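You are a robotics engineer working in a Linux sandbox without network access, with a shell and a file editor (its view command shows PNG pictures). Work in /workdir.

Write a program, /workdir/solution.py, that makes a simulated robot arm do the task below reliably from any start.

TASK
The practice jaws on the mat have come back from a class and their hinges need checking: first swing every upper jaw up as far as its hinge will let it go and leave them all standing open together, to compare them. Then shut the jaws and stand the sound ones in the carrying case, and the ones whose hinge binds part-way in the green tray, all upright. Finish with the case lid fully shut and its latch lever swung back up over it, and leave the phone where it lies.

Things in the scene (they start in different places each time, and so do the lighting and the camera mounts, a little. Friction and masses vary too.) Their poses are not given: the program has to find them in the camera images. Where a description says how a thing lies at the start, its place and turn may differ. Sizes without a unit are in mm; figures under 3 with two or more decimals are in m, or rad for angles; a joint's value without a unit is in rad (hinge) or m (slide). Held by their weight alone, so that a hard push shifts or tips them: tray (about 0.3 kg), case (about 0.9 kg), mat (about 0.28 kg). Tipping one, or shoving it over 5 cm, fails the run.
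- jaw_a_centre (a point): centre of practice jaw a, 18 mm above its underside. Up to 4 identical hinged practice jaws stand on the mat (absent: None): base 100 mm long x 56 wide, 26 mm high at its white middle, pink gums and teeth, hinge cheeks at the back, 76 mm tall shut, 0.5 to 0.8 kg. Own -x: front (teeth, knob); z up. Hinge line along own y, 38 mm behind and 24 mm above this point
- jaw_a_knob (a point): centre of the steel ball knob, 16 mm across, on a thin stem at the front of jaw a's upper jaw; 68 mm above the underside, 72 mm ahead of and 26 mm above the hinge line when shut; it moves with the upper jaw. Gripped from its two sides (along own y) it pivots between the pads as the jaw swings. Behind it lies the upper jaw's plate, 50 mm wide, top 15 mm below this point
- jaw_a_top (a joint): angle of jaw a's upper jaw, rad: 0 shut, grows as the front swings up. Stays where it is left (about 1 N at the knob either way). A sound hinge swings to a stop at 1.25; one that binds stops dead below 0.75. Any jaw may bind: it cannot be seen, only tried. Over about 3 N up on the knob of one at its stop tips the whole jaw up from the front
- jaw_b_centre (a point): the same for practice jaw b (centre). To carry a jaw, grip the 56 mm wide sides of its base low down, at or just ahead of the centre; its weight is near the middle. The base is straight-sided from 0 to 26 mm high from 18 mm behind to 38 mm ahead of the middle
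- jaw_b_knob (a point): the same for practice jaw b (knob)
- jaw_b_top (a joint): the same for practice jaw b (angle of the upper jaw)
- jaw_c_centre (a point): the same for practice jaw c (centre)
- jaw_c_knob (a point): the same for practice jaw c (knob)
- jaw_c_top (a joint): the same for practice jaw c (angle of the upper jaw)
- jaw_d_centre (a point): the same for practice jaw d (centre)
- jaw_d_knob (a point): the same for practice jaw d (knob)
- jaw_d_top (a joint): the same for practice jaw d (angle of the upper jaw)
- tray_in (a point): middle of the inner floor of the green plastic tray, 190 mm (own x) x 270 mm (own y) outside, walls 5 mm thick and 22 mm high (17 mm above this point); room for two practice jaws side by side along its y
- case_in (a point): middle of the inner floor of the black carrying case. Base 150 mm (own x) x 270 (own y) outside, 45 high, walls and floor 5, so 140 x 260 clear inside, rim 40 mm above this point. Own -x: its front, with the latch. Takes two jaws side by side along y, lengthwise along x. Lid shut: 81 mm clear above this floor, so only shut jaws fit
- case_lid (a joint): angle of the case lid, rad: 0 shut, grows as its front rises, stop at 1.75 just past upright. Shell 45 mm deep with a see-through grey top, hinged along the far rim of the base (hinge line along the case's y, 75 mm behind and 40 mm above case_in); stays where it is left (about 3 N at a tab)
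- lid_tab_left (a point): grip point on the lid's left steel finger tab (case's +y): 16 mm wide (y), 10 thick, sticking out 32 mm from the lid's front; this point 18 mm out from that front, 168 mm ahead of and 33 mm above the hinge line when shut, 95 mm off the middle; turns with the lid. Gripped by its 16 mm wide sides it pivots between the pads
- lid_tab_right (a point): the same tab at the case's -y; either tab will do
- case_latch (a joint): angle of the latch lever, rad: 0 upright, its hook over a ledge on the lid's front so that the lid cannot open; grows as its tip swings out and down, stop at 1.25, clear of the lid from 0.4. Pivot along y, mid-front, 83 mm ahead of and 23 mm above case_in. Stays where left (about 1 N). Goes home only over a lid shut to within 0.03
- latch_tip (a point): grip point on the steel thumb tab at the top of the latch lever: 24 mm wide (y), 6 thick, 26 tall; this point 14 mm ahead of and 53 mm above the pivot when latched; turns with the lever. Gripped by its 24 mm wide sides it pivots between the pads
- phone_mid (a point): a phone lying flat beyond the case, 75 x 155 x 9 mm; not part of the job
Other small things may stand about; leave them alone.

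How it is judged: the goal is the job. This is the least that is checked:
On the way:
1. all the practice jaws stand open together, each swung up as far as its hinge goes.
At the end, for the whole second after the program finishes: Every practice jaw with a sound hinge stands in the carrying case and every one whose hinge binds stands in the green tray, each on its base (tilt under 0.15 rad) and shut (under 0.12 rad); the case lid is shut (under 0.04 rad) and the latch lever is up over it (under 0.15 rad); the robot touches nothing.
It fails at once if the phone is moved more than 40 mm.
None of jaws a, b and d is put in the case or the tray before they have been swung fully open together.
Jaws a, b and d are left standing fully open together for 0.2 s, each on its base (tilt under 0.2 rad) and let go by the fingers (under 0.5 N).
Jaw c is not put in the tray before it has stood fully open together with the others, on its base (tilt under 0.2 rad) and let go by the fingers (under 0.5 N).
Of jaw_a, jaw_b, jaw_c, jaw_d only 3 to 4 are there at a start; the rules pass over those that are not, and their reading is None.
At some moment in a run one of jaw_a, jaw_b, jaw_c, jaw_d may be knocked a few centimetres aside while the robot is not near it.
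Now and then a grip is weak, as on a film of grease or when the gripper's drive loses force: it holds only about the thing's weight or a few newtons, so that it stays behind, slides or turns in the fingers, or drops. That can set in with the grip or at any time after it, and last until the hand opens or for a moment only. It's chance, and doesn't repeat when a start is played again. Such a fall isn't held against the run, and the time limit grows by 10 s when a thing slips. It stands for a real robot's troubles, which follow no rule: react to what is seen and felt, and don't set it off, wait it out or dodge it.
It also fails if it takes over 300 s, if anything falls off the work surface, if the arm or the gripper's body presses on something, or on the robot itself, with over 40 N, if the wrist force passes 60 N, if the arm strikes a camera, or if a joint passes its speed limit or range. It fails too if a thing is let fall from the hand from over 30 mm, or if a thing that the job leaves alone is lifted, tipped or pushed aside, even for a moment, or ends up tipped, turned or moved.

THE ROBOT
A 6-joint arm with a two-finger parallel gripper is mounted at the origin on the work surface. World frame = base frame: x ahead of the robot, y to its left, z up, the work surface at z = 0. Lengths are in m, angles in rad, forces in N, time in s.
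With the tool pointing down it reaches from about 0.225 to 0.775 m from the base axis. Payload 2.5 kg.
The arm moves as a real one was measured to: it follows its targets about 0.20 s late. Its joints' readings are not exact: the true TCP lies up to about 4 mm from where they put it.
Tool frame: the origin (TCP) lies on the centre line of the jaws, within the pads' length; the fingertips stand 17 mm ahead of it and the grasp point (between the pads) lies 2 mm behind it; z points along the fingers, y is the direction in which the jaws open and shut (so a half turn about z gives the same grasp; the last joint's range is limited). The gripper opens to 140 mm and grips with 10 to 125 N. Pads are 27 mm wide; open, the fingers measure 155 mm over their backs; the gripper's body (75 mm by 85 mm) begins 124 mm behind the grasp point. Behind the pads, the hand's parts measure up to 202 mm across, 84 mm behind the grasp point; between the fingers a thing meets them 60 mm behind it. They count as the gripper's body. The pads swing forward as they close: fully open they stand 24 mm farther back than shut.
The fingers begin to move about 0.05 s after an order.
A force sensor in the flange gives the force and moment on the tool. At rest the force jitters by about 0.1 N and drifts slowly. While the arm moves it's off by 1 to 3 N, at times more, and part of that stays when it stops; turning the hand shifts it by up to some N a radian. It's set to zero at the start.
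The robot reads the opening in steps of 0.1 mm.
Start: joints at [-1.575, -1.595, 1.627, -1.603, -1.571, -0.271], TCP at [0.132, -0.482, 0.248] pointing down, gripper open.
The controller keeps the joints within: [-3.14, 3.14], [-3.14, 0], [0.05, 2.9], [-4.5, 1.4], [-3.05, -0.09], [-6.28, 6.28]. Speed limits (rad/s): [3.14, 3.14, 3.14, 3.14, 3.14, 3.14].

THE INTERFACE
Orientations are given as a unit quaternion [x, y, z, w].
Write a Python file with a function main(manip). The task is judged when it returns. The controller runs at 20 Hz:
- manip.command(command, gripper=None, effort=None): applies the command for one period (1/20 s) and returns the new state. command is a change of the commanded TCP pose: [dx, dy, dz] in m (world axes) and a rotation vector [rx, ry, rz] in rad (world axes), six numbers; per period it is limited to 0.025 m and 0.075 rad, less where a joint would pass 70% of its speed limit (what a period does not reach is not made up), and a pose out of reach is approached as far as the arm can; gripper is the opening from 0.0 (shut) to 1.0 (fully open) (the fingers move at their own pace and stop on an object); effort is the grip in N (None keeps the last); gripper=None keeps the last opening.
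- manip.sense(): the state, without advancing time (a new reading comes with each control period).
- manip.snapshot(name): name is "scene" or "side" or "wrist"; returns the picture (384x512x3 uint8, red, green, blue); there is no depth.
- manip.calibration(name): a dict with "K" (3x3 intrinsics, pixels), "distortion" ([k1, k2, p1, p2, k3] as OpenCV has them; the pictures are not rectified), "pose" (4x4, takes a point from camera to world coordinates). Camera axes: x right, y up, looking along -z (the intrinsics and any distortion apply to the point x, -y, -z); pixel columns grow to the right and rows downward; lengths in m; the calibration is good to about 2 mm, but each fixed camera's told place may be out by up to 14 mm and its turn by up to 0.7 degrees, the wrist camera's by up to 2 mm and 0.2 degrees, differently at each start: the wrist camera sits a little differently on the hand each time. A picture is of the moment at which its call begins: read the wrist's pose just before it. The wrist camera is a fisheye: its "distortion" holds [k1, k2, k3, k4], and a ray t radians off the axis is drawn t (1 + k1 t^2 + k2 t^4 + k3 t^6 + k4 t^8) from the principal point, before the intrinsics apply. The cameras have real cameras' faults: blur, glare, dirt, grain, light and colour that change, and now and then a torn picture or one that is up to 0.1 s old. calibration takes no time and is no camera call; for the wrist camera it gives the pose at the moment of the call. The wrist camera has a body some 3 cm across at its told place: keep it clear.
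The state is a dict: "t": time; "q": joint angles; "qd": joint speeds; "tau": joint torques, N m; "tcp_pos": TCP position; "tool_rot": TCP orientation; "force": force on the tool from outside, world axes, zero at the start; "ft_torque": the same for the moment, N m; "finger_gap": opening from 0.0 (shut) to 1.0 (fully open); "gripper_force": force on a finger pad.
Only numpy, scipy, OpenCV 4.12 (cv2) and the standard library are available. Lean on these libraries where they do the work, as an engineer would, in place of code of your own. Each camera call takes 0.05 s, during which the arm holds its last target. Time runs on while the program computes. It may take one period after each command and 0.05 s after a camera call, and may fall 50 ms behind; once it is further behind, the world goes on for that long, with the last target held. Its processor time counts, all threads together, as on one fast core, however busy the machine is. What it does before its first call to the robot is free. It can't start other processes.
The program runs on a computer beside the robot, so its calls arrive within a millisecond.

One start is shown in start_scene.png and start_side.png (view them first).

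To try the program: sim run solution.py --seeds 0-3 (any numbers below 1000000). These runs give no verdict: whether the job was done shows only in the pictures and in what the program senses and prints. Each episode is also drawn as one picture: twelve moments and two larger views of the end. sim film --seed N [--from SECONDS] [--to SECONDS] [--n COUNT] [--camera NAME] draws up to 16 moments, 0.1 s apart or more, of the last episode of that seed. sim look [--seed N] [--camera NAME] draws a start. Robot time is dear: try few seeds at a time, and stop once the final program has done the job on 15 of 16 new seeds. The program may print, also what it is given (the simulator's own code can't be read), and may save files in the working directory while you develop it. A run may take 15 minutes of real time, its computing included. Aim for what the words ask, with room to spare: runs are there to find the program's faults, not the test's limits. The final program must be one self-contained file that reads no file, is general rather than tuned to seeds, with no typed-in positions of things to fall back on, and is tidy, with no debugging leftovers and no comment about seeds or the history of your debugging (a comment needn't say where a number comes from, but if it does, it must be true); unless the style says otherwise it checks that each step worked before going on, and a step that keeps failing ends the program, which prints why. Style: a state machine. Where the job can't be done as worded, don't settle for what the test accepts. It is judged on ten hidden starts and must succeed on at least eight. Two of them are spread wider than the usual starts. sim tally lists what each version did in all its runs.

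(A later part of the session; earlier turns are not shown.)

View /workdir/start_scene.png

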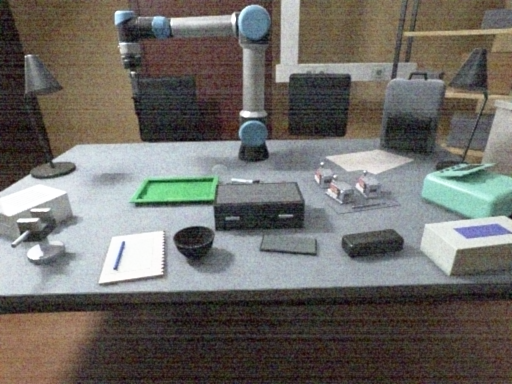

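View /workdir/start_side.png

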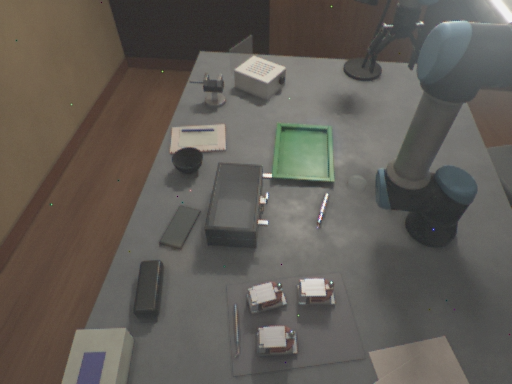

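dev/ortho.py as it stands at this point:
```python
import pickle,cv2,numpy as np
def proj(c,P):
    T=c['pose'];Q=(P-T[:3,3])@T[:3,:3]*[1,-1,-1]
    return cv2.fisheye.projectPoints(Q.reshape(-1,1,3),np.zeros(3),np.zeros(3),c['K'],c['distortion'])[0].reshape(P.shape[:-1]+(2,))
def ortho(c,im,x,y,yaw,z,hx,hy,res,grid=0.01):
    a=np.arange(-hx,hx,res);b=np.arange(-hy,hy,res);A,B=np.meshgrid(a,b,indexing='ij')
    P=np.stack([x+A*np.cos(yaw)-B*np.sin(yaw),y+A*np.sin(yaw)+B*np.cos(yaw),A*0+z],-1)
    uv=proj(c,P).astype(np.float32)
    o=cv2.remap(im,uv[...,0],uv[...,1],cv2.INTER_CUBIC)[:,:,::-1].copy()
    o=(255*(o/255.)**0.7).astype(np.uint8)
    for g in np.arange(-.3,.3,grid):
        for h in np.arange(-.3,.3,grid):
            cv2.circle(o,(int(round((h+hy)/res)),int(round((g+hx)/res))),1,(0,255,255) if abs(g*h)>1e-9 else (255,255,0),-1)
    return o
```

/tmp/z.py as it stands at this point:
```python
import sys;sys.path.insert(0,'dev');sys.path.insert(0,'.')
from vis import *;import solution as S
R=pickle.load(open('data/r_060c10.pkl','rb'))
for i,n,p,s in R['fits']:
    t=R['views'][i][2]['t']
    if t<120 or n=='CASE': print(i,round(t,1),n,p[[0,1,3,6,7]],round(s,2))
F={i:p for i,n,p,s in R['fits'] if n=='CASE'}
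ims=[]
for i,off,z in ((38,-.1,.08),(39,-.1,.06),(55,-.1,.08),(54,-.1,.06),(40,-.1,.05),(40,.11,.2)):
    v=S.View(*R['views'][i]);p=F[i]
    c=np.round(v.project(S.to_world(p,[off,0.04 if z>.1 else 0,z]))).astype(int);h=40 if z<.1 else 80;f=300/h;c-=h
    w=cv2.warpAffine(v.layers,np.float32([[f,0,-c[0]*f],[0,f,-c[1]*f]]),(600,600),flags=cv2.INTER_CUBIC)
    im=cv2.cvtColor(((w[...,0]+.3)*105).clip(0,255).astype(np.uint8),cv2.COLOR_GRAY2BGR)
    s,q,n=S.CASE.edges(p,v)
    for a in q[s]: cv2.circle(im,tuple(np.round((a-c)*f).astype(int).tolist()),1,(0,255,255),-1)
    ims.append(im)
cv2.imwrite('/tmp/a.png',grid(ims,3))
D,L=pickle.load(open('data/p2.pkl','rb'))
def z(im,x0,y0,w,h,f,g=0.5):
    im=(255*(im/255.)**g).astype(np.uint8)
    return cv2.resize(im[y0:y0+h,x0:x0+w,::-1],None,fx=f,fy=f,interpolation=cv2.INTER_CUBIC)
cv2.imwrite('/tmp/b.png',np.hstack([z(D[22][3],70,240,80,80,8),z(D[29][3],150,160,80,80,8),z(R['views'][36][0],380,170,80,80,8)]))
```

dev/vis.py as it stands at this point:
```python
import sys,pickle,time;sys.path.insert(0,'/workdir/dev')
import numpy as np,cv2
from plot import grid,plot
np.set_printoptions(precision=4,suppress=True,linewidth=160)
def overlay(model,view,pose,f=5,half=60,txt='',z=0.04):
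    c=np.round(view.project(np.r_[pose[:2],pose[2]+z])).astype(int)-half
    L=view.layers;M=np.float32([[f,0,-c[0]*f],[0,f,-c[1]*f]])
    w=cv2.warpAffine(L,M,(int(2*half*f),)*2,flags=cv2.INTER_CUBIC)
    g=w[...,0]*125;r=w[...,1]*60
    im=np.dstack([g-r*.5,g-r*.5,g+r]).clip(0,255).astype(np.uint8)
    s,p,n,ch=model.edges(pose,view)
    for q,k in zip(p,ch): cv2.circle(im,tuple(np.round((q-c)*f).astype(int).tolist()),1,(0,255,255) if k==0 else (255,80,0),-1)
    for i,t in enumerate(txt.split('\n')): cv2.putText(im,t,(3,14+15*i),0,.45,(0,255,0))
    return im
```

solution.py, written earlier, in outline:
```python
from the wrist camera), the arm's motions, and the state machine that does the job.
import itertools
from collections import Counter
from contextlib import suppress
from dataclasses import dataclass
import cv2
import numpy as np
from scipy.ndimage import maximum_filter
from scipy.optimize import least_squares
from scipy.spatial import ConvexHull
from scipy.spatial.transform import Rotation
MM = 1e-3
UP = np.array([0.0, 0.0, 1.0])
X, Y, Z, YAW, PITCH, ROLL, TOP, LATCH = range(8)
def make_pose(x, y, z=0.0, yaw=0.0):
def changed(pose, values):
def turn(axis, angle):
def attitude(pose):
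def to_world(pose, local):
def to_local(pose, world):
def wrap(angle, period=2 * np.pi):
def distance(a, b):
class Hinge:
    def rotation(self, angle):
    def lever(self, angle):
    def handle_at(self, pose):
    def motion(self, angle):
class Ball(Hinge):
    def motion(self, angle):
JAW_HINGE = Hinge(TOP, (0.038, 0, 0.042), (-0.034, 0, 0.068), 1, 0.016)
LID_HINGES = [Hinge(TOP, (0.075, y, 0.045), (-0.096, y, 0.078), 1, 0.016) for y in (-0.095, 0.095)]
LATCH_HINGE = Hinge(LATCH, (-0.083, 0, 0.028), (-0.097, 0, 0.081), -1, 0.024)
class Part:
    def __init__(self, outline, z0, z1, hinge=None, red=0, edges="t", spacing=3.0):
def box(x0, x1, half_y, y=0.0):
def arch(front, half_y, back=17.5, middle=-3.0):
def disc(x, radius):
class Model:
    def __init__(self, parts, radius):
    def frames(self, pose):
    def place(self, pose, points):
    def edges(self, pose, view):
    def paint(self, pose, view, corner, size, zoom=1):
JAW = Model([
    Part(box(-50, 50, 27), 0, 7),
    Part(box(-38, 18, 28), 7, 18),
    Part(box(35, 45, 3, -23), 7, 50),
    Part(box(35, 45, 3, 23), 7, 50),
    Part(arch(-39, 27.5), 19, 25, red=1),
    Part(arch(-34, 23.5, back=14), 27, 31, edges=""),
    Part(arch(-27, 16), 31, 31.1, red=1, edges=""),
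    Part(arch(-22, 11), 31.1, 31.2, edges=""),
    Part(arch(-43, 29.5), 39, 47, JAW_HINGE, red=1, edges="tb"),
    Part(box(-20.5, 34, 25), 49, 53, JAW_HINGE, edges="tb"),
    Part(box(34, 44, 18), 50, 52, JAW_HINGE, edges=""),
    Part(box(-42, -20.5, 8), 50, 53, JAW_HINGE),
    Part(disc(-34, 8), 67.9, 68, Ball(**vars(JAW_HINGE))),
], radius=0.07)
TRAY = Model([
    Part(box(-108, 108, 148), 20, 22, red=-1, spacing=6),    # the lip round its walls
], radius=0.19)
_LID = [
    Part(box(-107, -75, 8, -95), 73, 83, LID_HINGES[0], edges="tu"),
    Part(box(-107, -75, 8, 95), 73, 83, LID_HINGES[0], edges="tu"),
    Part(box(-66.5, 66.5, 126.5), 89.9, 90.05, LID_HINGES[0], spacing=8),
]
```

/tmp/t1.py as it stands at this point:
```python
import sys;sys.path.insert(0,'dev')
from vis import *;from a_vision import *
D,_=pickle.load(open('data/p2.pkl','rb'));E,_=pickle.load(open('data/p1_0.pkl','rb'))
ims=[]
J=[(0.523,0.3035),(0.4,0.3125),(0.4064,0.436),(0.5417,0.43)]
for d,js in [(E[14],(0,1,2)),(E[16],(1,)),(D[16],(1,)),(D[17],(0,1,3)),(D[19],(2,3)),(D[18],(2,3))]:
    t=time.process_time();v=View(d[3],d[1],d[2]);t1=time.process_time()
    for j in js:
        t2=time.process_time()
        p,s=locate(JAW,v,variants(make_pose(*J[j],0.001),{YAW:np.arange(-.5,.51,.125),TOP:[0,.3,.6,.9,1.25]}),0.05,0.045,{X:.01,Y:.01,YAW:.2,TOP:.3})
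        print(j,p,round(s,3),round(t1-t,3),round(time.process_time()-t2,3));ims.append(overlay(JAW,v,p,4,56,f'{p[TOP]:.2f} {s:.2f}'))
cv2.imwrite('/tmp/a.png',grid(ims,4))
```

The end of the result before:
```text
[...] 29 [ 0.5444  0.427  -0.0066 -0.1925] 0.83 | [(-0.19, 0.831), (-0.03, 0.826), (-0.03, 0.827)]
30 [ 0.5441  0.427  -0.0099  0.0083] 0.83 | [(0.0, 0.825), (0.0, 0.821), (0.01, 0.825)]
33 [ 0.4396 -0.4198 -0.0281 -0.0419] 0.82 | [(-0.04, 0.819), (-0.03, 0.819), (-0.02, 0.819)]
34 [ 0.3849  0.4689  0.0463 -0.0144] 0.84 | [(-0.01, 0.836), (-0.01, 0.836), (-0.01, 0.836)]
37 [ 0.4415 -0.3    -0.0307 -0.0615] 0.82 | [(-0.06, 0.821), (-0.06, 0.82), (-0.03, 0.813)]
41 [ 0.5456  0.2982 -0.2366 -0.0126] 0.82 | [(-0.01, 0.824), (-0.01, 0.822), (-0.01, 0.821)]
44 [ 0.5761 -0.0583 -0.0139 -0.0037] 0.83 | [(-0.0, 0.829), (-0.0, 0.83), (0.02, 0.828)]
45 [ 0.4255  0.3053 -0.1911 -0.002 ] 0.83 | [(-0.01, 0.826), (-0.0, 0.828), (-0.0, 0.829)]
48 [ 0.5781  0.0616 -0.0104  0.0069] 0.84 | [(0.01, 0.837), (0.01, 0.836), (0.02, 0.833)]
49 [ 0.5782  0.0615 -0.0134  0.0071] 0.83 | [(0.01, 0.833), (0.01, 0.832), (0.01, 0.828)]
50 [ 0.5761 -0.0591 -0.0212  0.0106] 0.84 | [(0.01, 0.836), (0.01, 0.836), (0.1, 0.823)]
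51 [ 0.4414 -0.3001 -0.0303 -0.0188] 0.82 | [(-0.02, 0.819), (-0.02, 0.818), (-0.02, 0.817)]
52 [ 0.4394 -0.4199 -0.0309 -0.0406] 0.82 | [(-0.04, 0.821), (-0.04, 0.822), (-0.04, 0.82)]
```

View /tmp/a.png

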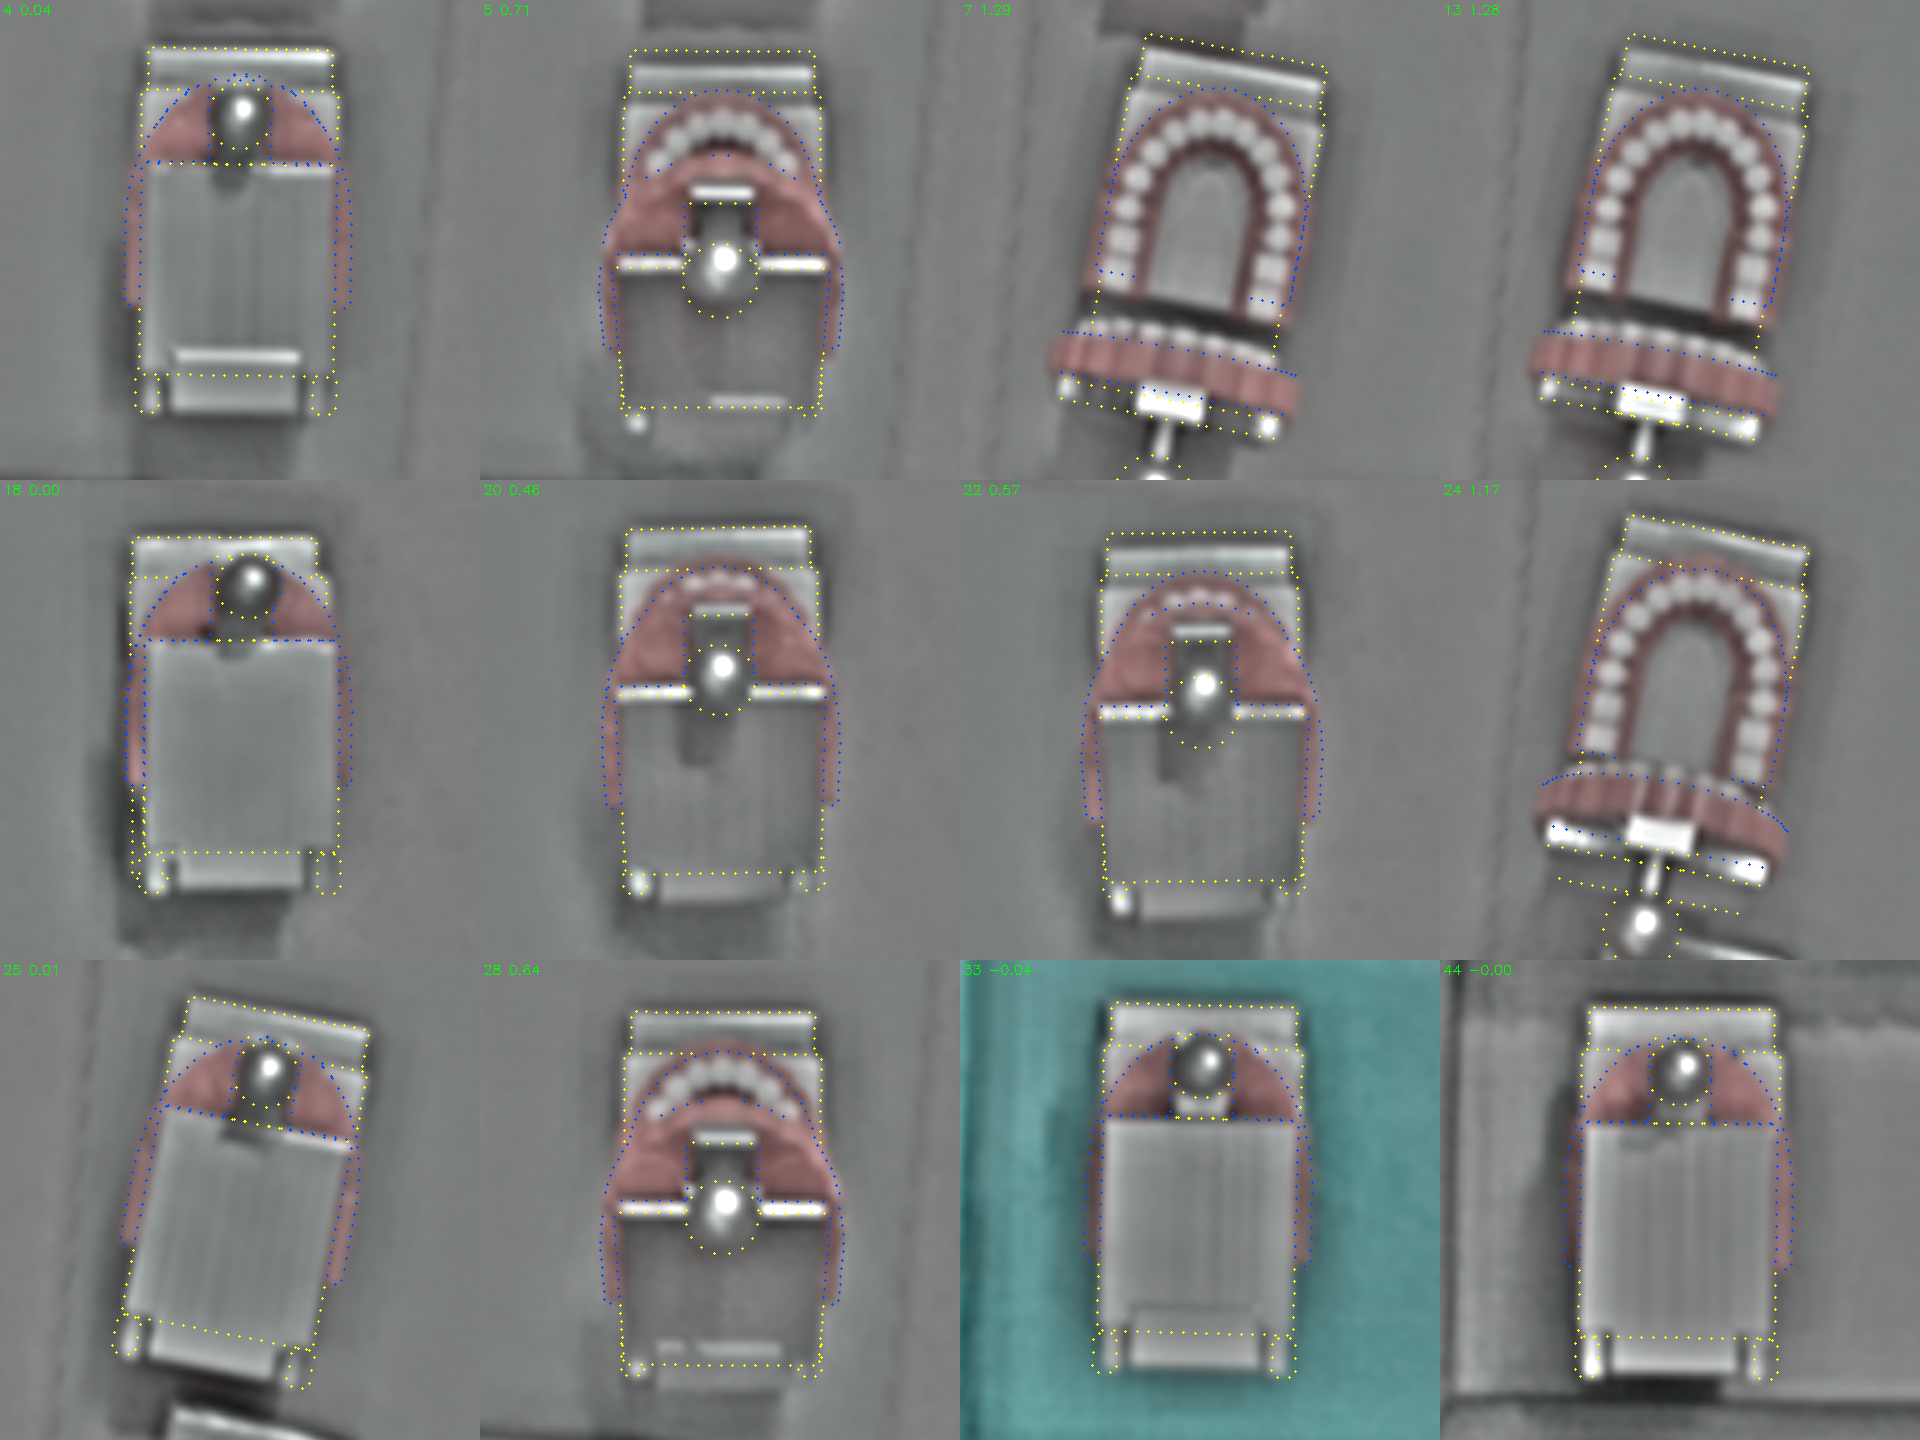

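```bash
cd /workdir; cat > /tmp/z.py <<'E'
import sys;sys.path.insert(0,'dev');sys.path.insert(0,'.')
from ortho import *
R=pickle.load(open('data/r_060c10.pkl','rb'))
ims=[]
for i,p in ((24,(0.4261,0.3056,-0.19)),(21,(0.4261,0.3056,-0.19))):
    im,c,s=R['views'][i]
    ims.append(np.hstack([ortho(c,im,*p,z,0.06,0.04,0.00016) for z in (0.008,0.022,0.032)]))
cv2.imwrite('/tmp/a.png',np.vstack(ims))
E
python3 /tmp/z.py
```

View /tmp/a.png

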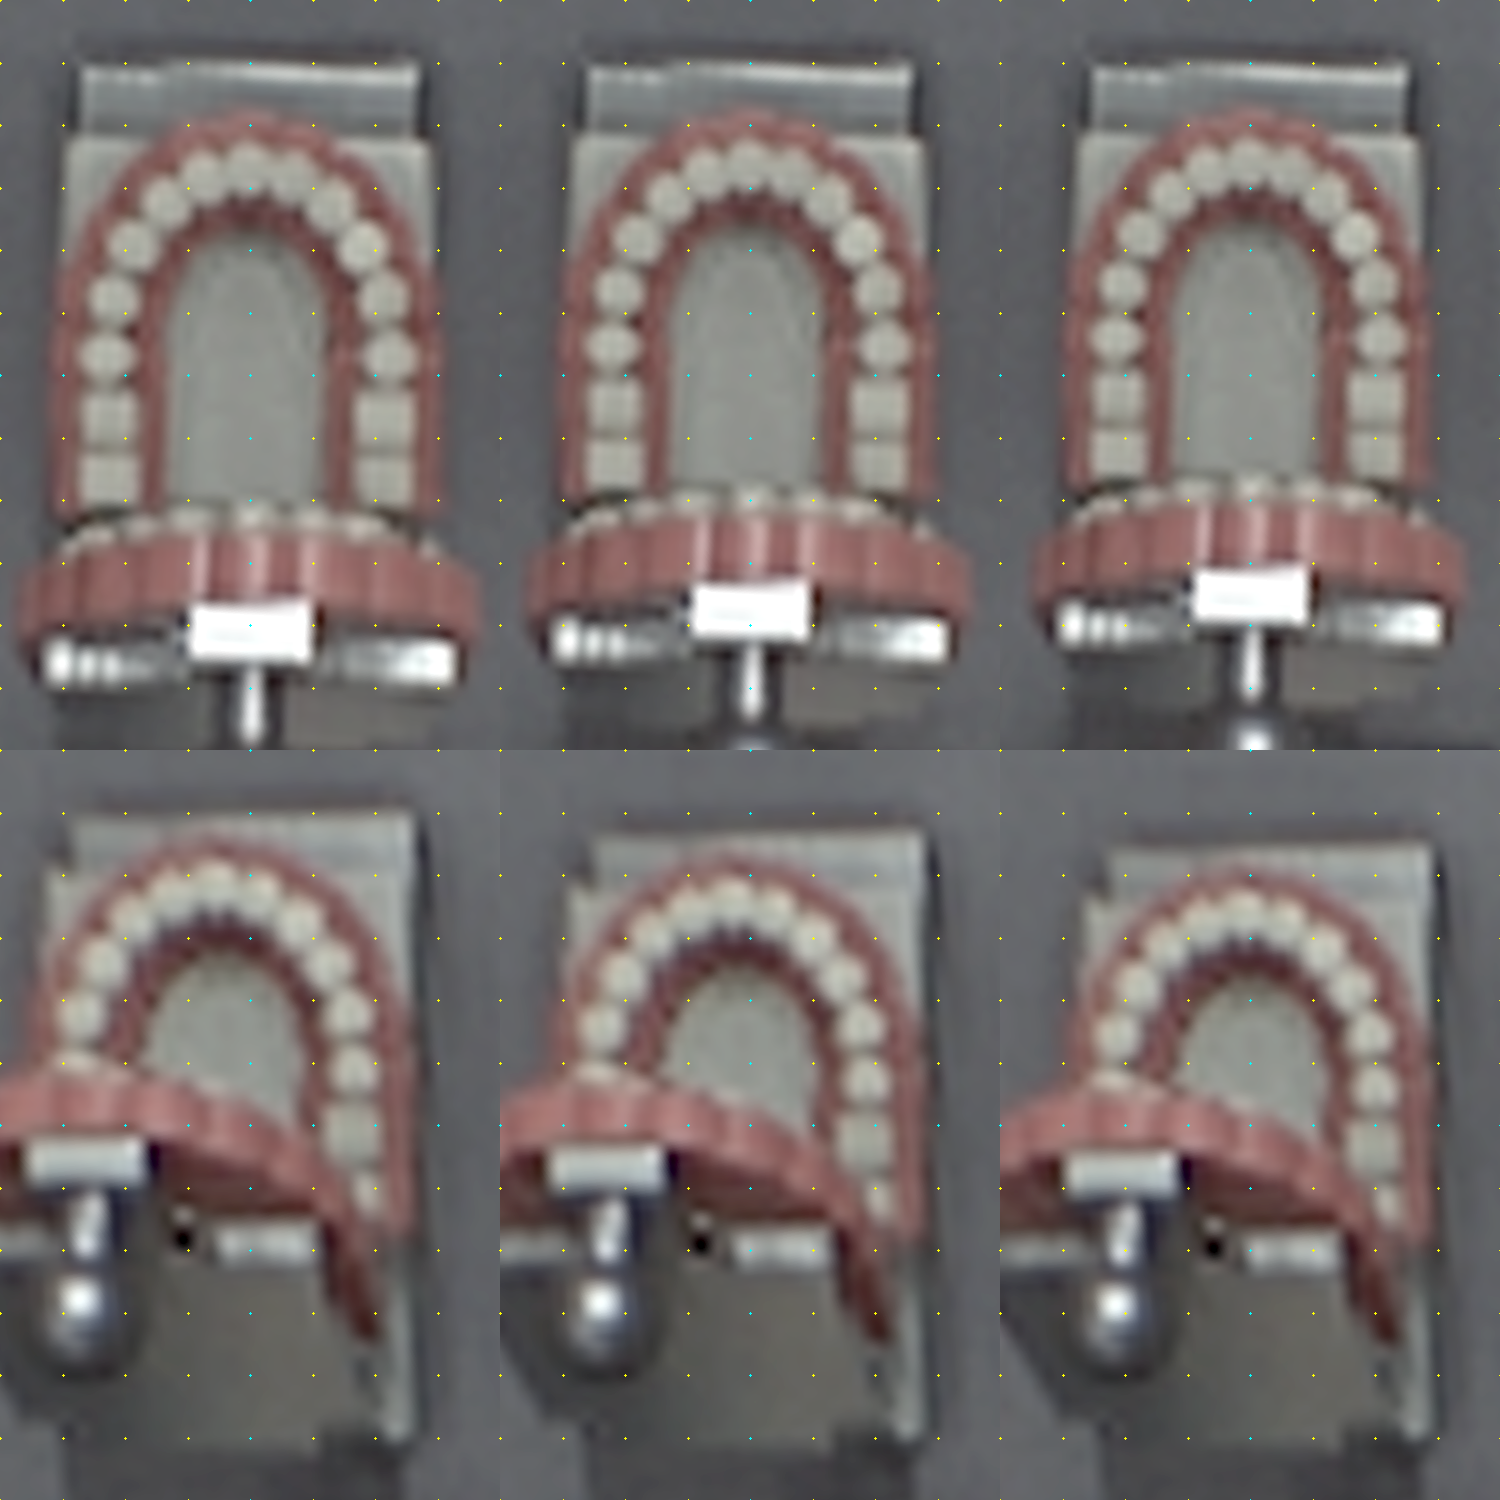

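```bash
cd /workdir; cat > dev/calib.py <<'E'
import sys;sys.path.insert(0,'dev');sys.path.insert(0,'.')
from vis import *;from solution import *
P=dict(fw=27,fz=7,wx=-38,wz=18,lf=-42.3,lw=29.5,l0=18,l1=25,tf=-37.5,tw=25.5,tz=30,sf=-29,sw=16.5,sz=27,gf=-24,gw=12.5,gz=24,uf=-43,uw=29.5,u0=37,u1=46,px=-20.5,p0=48,tx=-42,t0=46,cz=50,back=17.5,mid=-3)
def mk(P):
    globals().update(P);A=lambda f,w:arch(f,w,back,mid)
    return Model([Part(box(-50,50,fw),0,fz),Part(box(wx,18,28),fz,wz),Part(box(35,45,3,-23),7,cz),Part(box(35,45,3,23),7,cz),
    Part(A(lf,lw),l0,l1,red=1,edges='tb'),
    Part(A(tf,tw),tz-.1,tz),Part(A(sf,sw),tz,tz+.1,red=1),Part(A(gf,gw),tz+.1,tz+.2),
    Part(A(uf,uw),u0,u1,JAW_HINGE,red=1,edges='tb'),Part(box(px,34,25),p0,53,JAW_HINGE,edges='tb'),Part(box(34,44,18),50,52,JAW_HINGE,edges=''),
    Part(box(tx,px,8),t0,53,JAW_HINGE,edges='tb'),Part(disc(-34,8),67.9,68,Ball(**vars(JAW_HINGE)))],0.07)
R=pickle.load(open('data/r_060c10.pkl','rb'));obs=[];M=mk(P);seen=set()
for i,n,p,s in R['fits']:
    if n!='JAW' or i<2 or i in(31,32,35,36,42,43,46,47) or (i in seen and i not in(2,3,21)): continue
    seen.add(i);obs.append([View(*R['views'][i]),p.copy(),i])
D,_=pickle.load(open('data/p2.pkl','rb'))
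for i in (16,17,18,19,20):
    v=View(D[i][3],D[i][1],D[i][2])
    for x,y,w,t in ((.5222,.3024,-.19,.48),(.3995,.3118,-.2,.40),(.5397,.4279,-.02,.6)):
        obs.append([v,changed(make_pose(x,y,.002,w),{TOP:t}),100+i])
for o in obs:
    o[1][Z]=0.001 if o[1][Z]<.003 else .004
    if o[1][TOP]<.15:o[1][TOP]=0
def refit(M):
    for o in obs:
        p=o[1]
        if p[TOP]==0:o[1]=fit(M,o[0],p,PLANAR)
        else:o[1]=max((fit(M,o[0],changed(p,{TOP:p[TOP]+d,X:p[X]-d*.04}),{**PLANAR,TOP:.3}) for d in(-.06,0,.06)),key=lambda q:agreement(M,o[0],q))
sc=lambda M:np.mean([agreement(M,o[0],o[1]) for o in obs])
for it in range(3):
    refit(mk(P));best=sc(mk(P))
    for k in P:
        if k in('sz','gz'):continue
        for st in ((1.5,.7,.4)[it],-(1.5,.7,.4)[it]):
            for _ in range(2):
                s=sc(mk({**P,k:P[k]+st}))
                if s>best+1e-4:best=s;P[k]=round(P[k]+st,1)
                else:break
    print(best,P,flush=True)
M=mk(P);refit(M)
for o in obs:
    q=fit(M,o[0],o[1],{**PLANAR,TOP:.3});print(o[2],q[[0,1,3,6]],round(agreement(M,o[0],q),2))
E
time OMP_NUM_THREADS=1 python3 dev/calib.py
```

```text
0.8213442303643291 {'fw': 27, 'fz': 7, 'wx': -38, 'wz': 18, 'lf': -40.8, 'lw': 29.5, 'l0': 21.0, 'l1': 28.0, 'tf': -36.0, 'tw': 24.0, 'tz': 27.0, 'sf': -29, 'sw': 16.5, 'sz': 27, 'gf': -24, 'gw': 11.0, 'gz': 24, 'uf': -41.5, 'uw': 29.5, 'u0': 38.5, 'u1': 43.0, 'px': -19.0, 'p0': 46.5, 'tx': -42, 't0': 46, 'cz': 47.0, 'back': 19.0, 'mid': -4.5}
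0.8254779269331012 {'fw': 27, 'fz': 7, 'wx': -38, 'wz': 18, 'lf': -40.8, 'lw': 29.5, 'l0': 22.4, 'l1': 28.0, 'tf': -36.0, 'tw': 24.0, 'tz': 27.0, 'sf': -29, 'sw': 16.5, 'sz': 27, 'gf': -24, 'gw': 11.0, 'gz': 24, 'uf': -41.5, 'uw': 29.5, 'u0': 38.5, 'u1': 43.7, 'px': -19.0, 'p0': 47.2, 'tx': -41.3, 't0': 46.7, 'cz': 47.0, 'back': 19.0, 'mid': -4.5}
0.8258943064438206 {'fw': 27, 'fz': 7, 'wx': -38, 'wz': 18, 'lf': -40.8, 'lw': 29.5, 'l0': 22.4, 'l1': 28.0, 'tf': -36.0, 'tw': 23.6, 'tz': 27.0, 'sf': -29, 'sw': 16.5, 'sz': 27, 'gf': -24, 'gw': 11.0, 'gz': 24, 'uf': -41.1, 'uw': 29.5, 'u0': 38.5, 'u1': 43.7, 'px': -19.0, 'p0': 47.2, 'tx': -41.3, 't0': 47.1, 'cz': 47.0, 'back': 19.0, 'mid': -4.5}
2 [ 0.5411  0.4292 -0.0192 -0.0104] 0.84
2 [ 0.3996  0.3125 -0.2032  0.0458] 0.83
2 [0.4073 0.4373 0.0491 0.0349] 0.83
3 [ 0.5402  0.4281 -0.0229 -0.0291] 0.83
3 [ 0.5231  0.3014 -0.1909 -0.0281] 0.83
3 [ 0.3993  0.3112 -0.2041  0.0418] 0.81
3 [0.4067 0.4361 0.0471 0.0263] 0.78
4 [ 0.5405  0.428  -0.0154 -0.056 ] 0.86
5 [ 0.5439  0.427  -0.0028  0.625 ] 0.84
6 [ 0.5222  0.3022 -0.1921 -0.0391] 0.85
7 [ 0.5306  0.3    -0.1924  1.2339] 0.84
8 [ 0.5303  0.3001 -0.186   1.2332] 0.84
9 [ 0.5392  0.2981 -0.1798  1.2274] 0.84
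10 [ 0.5392  0.2981 -0.1744  1.2287] 0.84
11 [ 0.5459  0.2984 -0.2437  1.2035] 0.84
12 [ 0.3992  0.312  -0.2012 -0.057 ] 0.85
13 [ 0.408   0.3092 -0.191   1.236 ] 0.85
14 [ 0.408   0.3091 -0.1904  1.2305] 0.85
15 [ 0.4172  0.3072 -0.1872  1.2308] 0.85
16 [ 0.4169  0.3074 -0.187   1.2301] 0.85
17 [ 0.4259  0.3052 -0.1876  1.1707] 0.85
18 [ 0.3868  0.4698 -0.0047  0.0077] 0.84
19 [ 0.3871  0.4699  0.0014 -0.0454] 0.85
20 [0.3865 0.4692 0.0147 0.4502] 0.85
21 [ 0.5437  0.4266 -0.0058  0.6334] 0.84
21 [ 0.5467  0.2977 -0.2441  1.2023] 0.85
21 [ 0.4261  0.3047 -0.1832  1.1732] 0.82
21 [ 0.3861  0.4683 -0.0043  0.4188] 0.81
22 [0.387  0.4692 0.0156 0.4608] 0.85
23 [ 0.3844  0.4687  0.0444 -0.0405] 0.85
24 [ 0.4257  0.3052 -0.1926  1.1727] 0.84
25 [ 0.425   0.3054 -0.1896 -0.031 ] 0.85
26 [ 0.5457  0.2983 -0.2435  1.201 ] 0.83
27 [ 0.5453  0.2981 -0.2292 -0.0705] 0.85
28 [ 0.5438  0.4271 -0.002   0.6306] 0.84
29 [ 0.5441  0.427  -0.0052 -0.0964] 0.84
30 [ 0.5437  0.4271 -0.0044 -0.0469] 0.84
33 [ 0.4392 -0.4198 -0.0301 -0.027 ] 0.83
34 [ 0.3845  0.4688  0.0448 -0.054 ] 0.85
37 [ 0.4409 -0.3    -0.0306 -0.0463] 0.82
41 [ 0.5452  0.2983 -0.2334 -0.0639] 0.84
44 [ 0.5756 -0.0584 -0.0151 -0.0083] 0.85
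45 [ 0.4251  0.3054 -0.1896 -0.06  ] 0.85
48 [ 0.5777  0.0615 -0.0131 -0.0009] 0.86
49 [ 0.5779  0.0616 -0.011  -0.0231] 0.85
50 [ 0.5758 -0.0591 -0.0192  0.0026] 0.85
51 [ 0.4409 -0.3001 -0.0345 -0.0116] 0.84
52 [ 0.439  -0.4199 -0.0289 -0.0311] 0.83
116 [ 0.5229  0.3029 -0.1822  0.4853] 0.86
116 [ 0.3992  0.3121 -0.1899  0.4265] 0.85
116 [ 0.54    0.4297 -0.0041  0.5793] 0.89
117 [ 0.5226  0.3024 -0.1855  0.4949] 0.84
117 [ 0.3989  0.3116 -0.2052  0.3546] 0.81
117 [ 0.54    0.4289 -0.0026  0.5617] 0.8
118 [ 0.5318  0.3024 -0.19    0.24  ] 0.0
118 [ 0.4     0.311  -0.2     0.4102] 0.83
118 [ 0.5407  0.4287 -0.0102  0.5685] 0.87
119 [ 0.5233  0.3015 -0.1867  0.4849] 0.83
119 [ 0.3992  0.3106 -0.192   0.3893] 0.8
119 [ 0.5403  0.4283 -0.0097  0.5806] 0.85
120 [ 0.5228  0.3016 -0.1903  0.5071] 0.84
120 [ 0.3996  0.3108 -0.1932  0.3588] 0.83
120 [ 0.54    0.428  -0.0082  0.5899] 0.83

real	0m53.893s
user	0m53.094s
sys	0m0.756s
```

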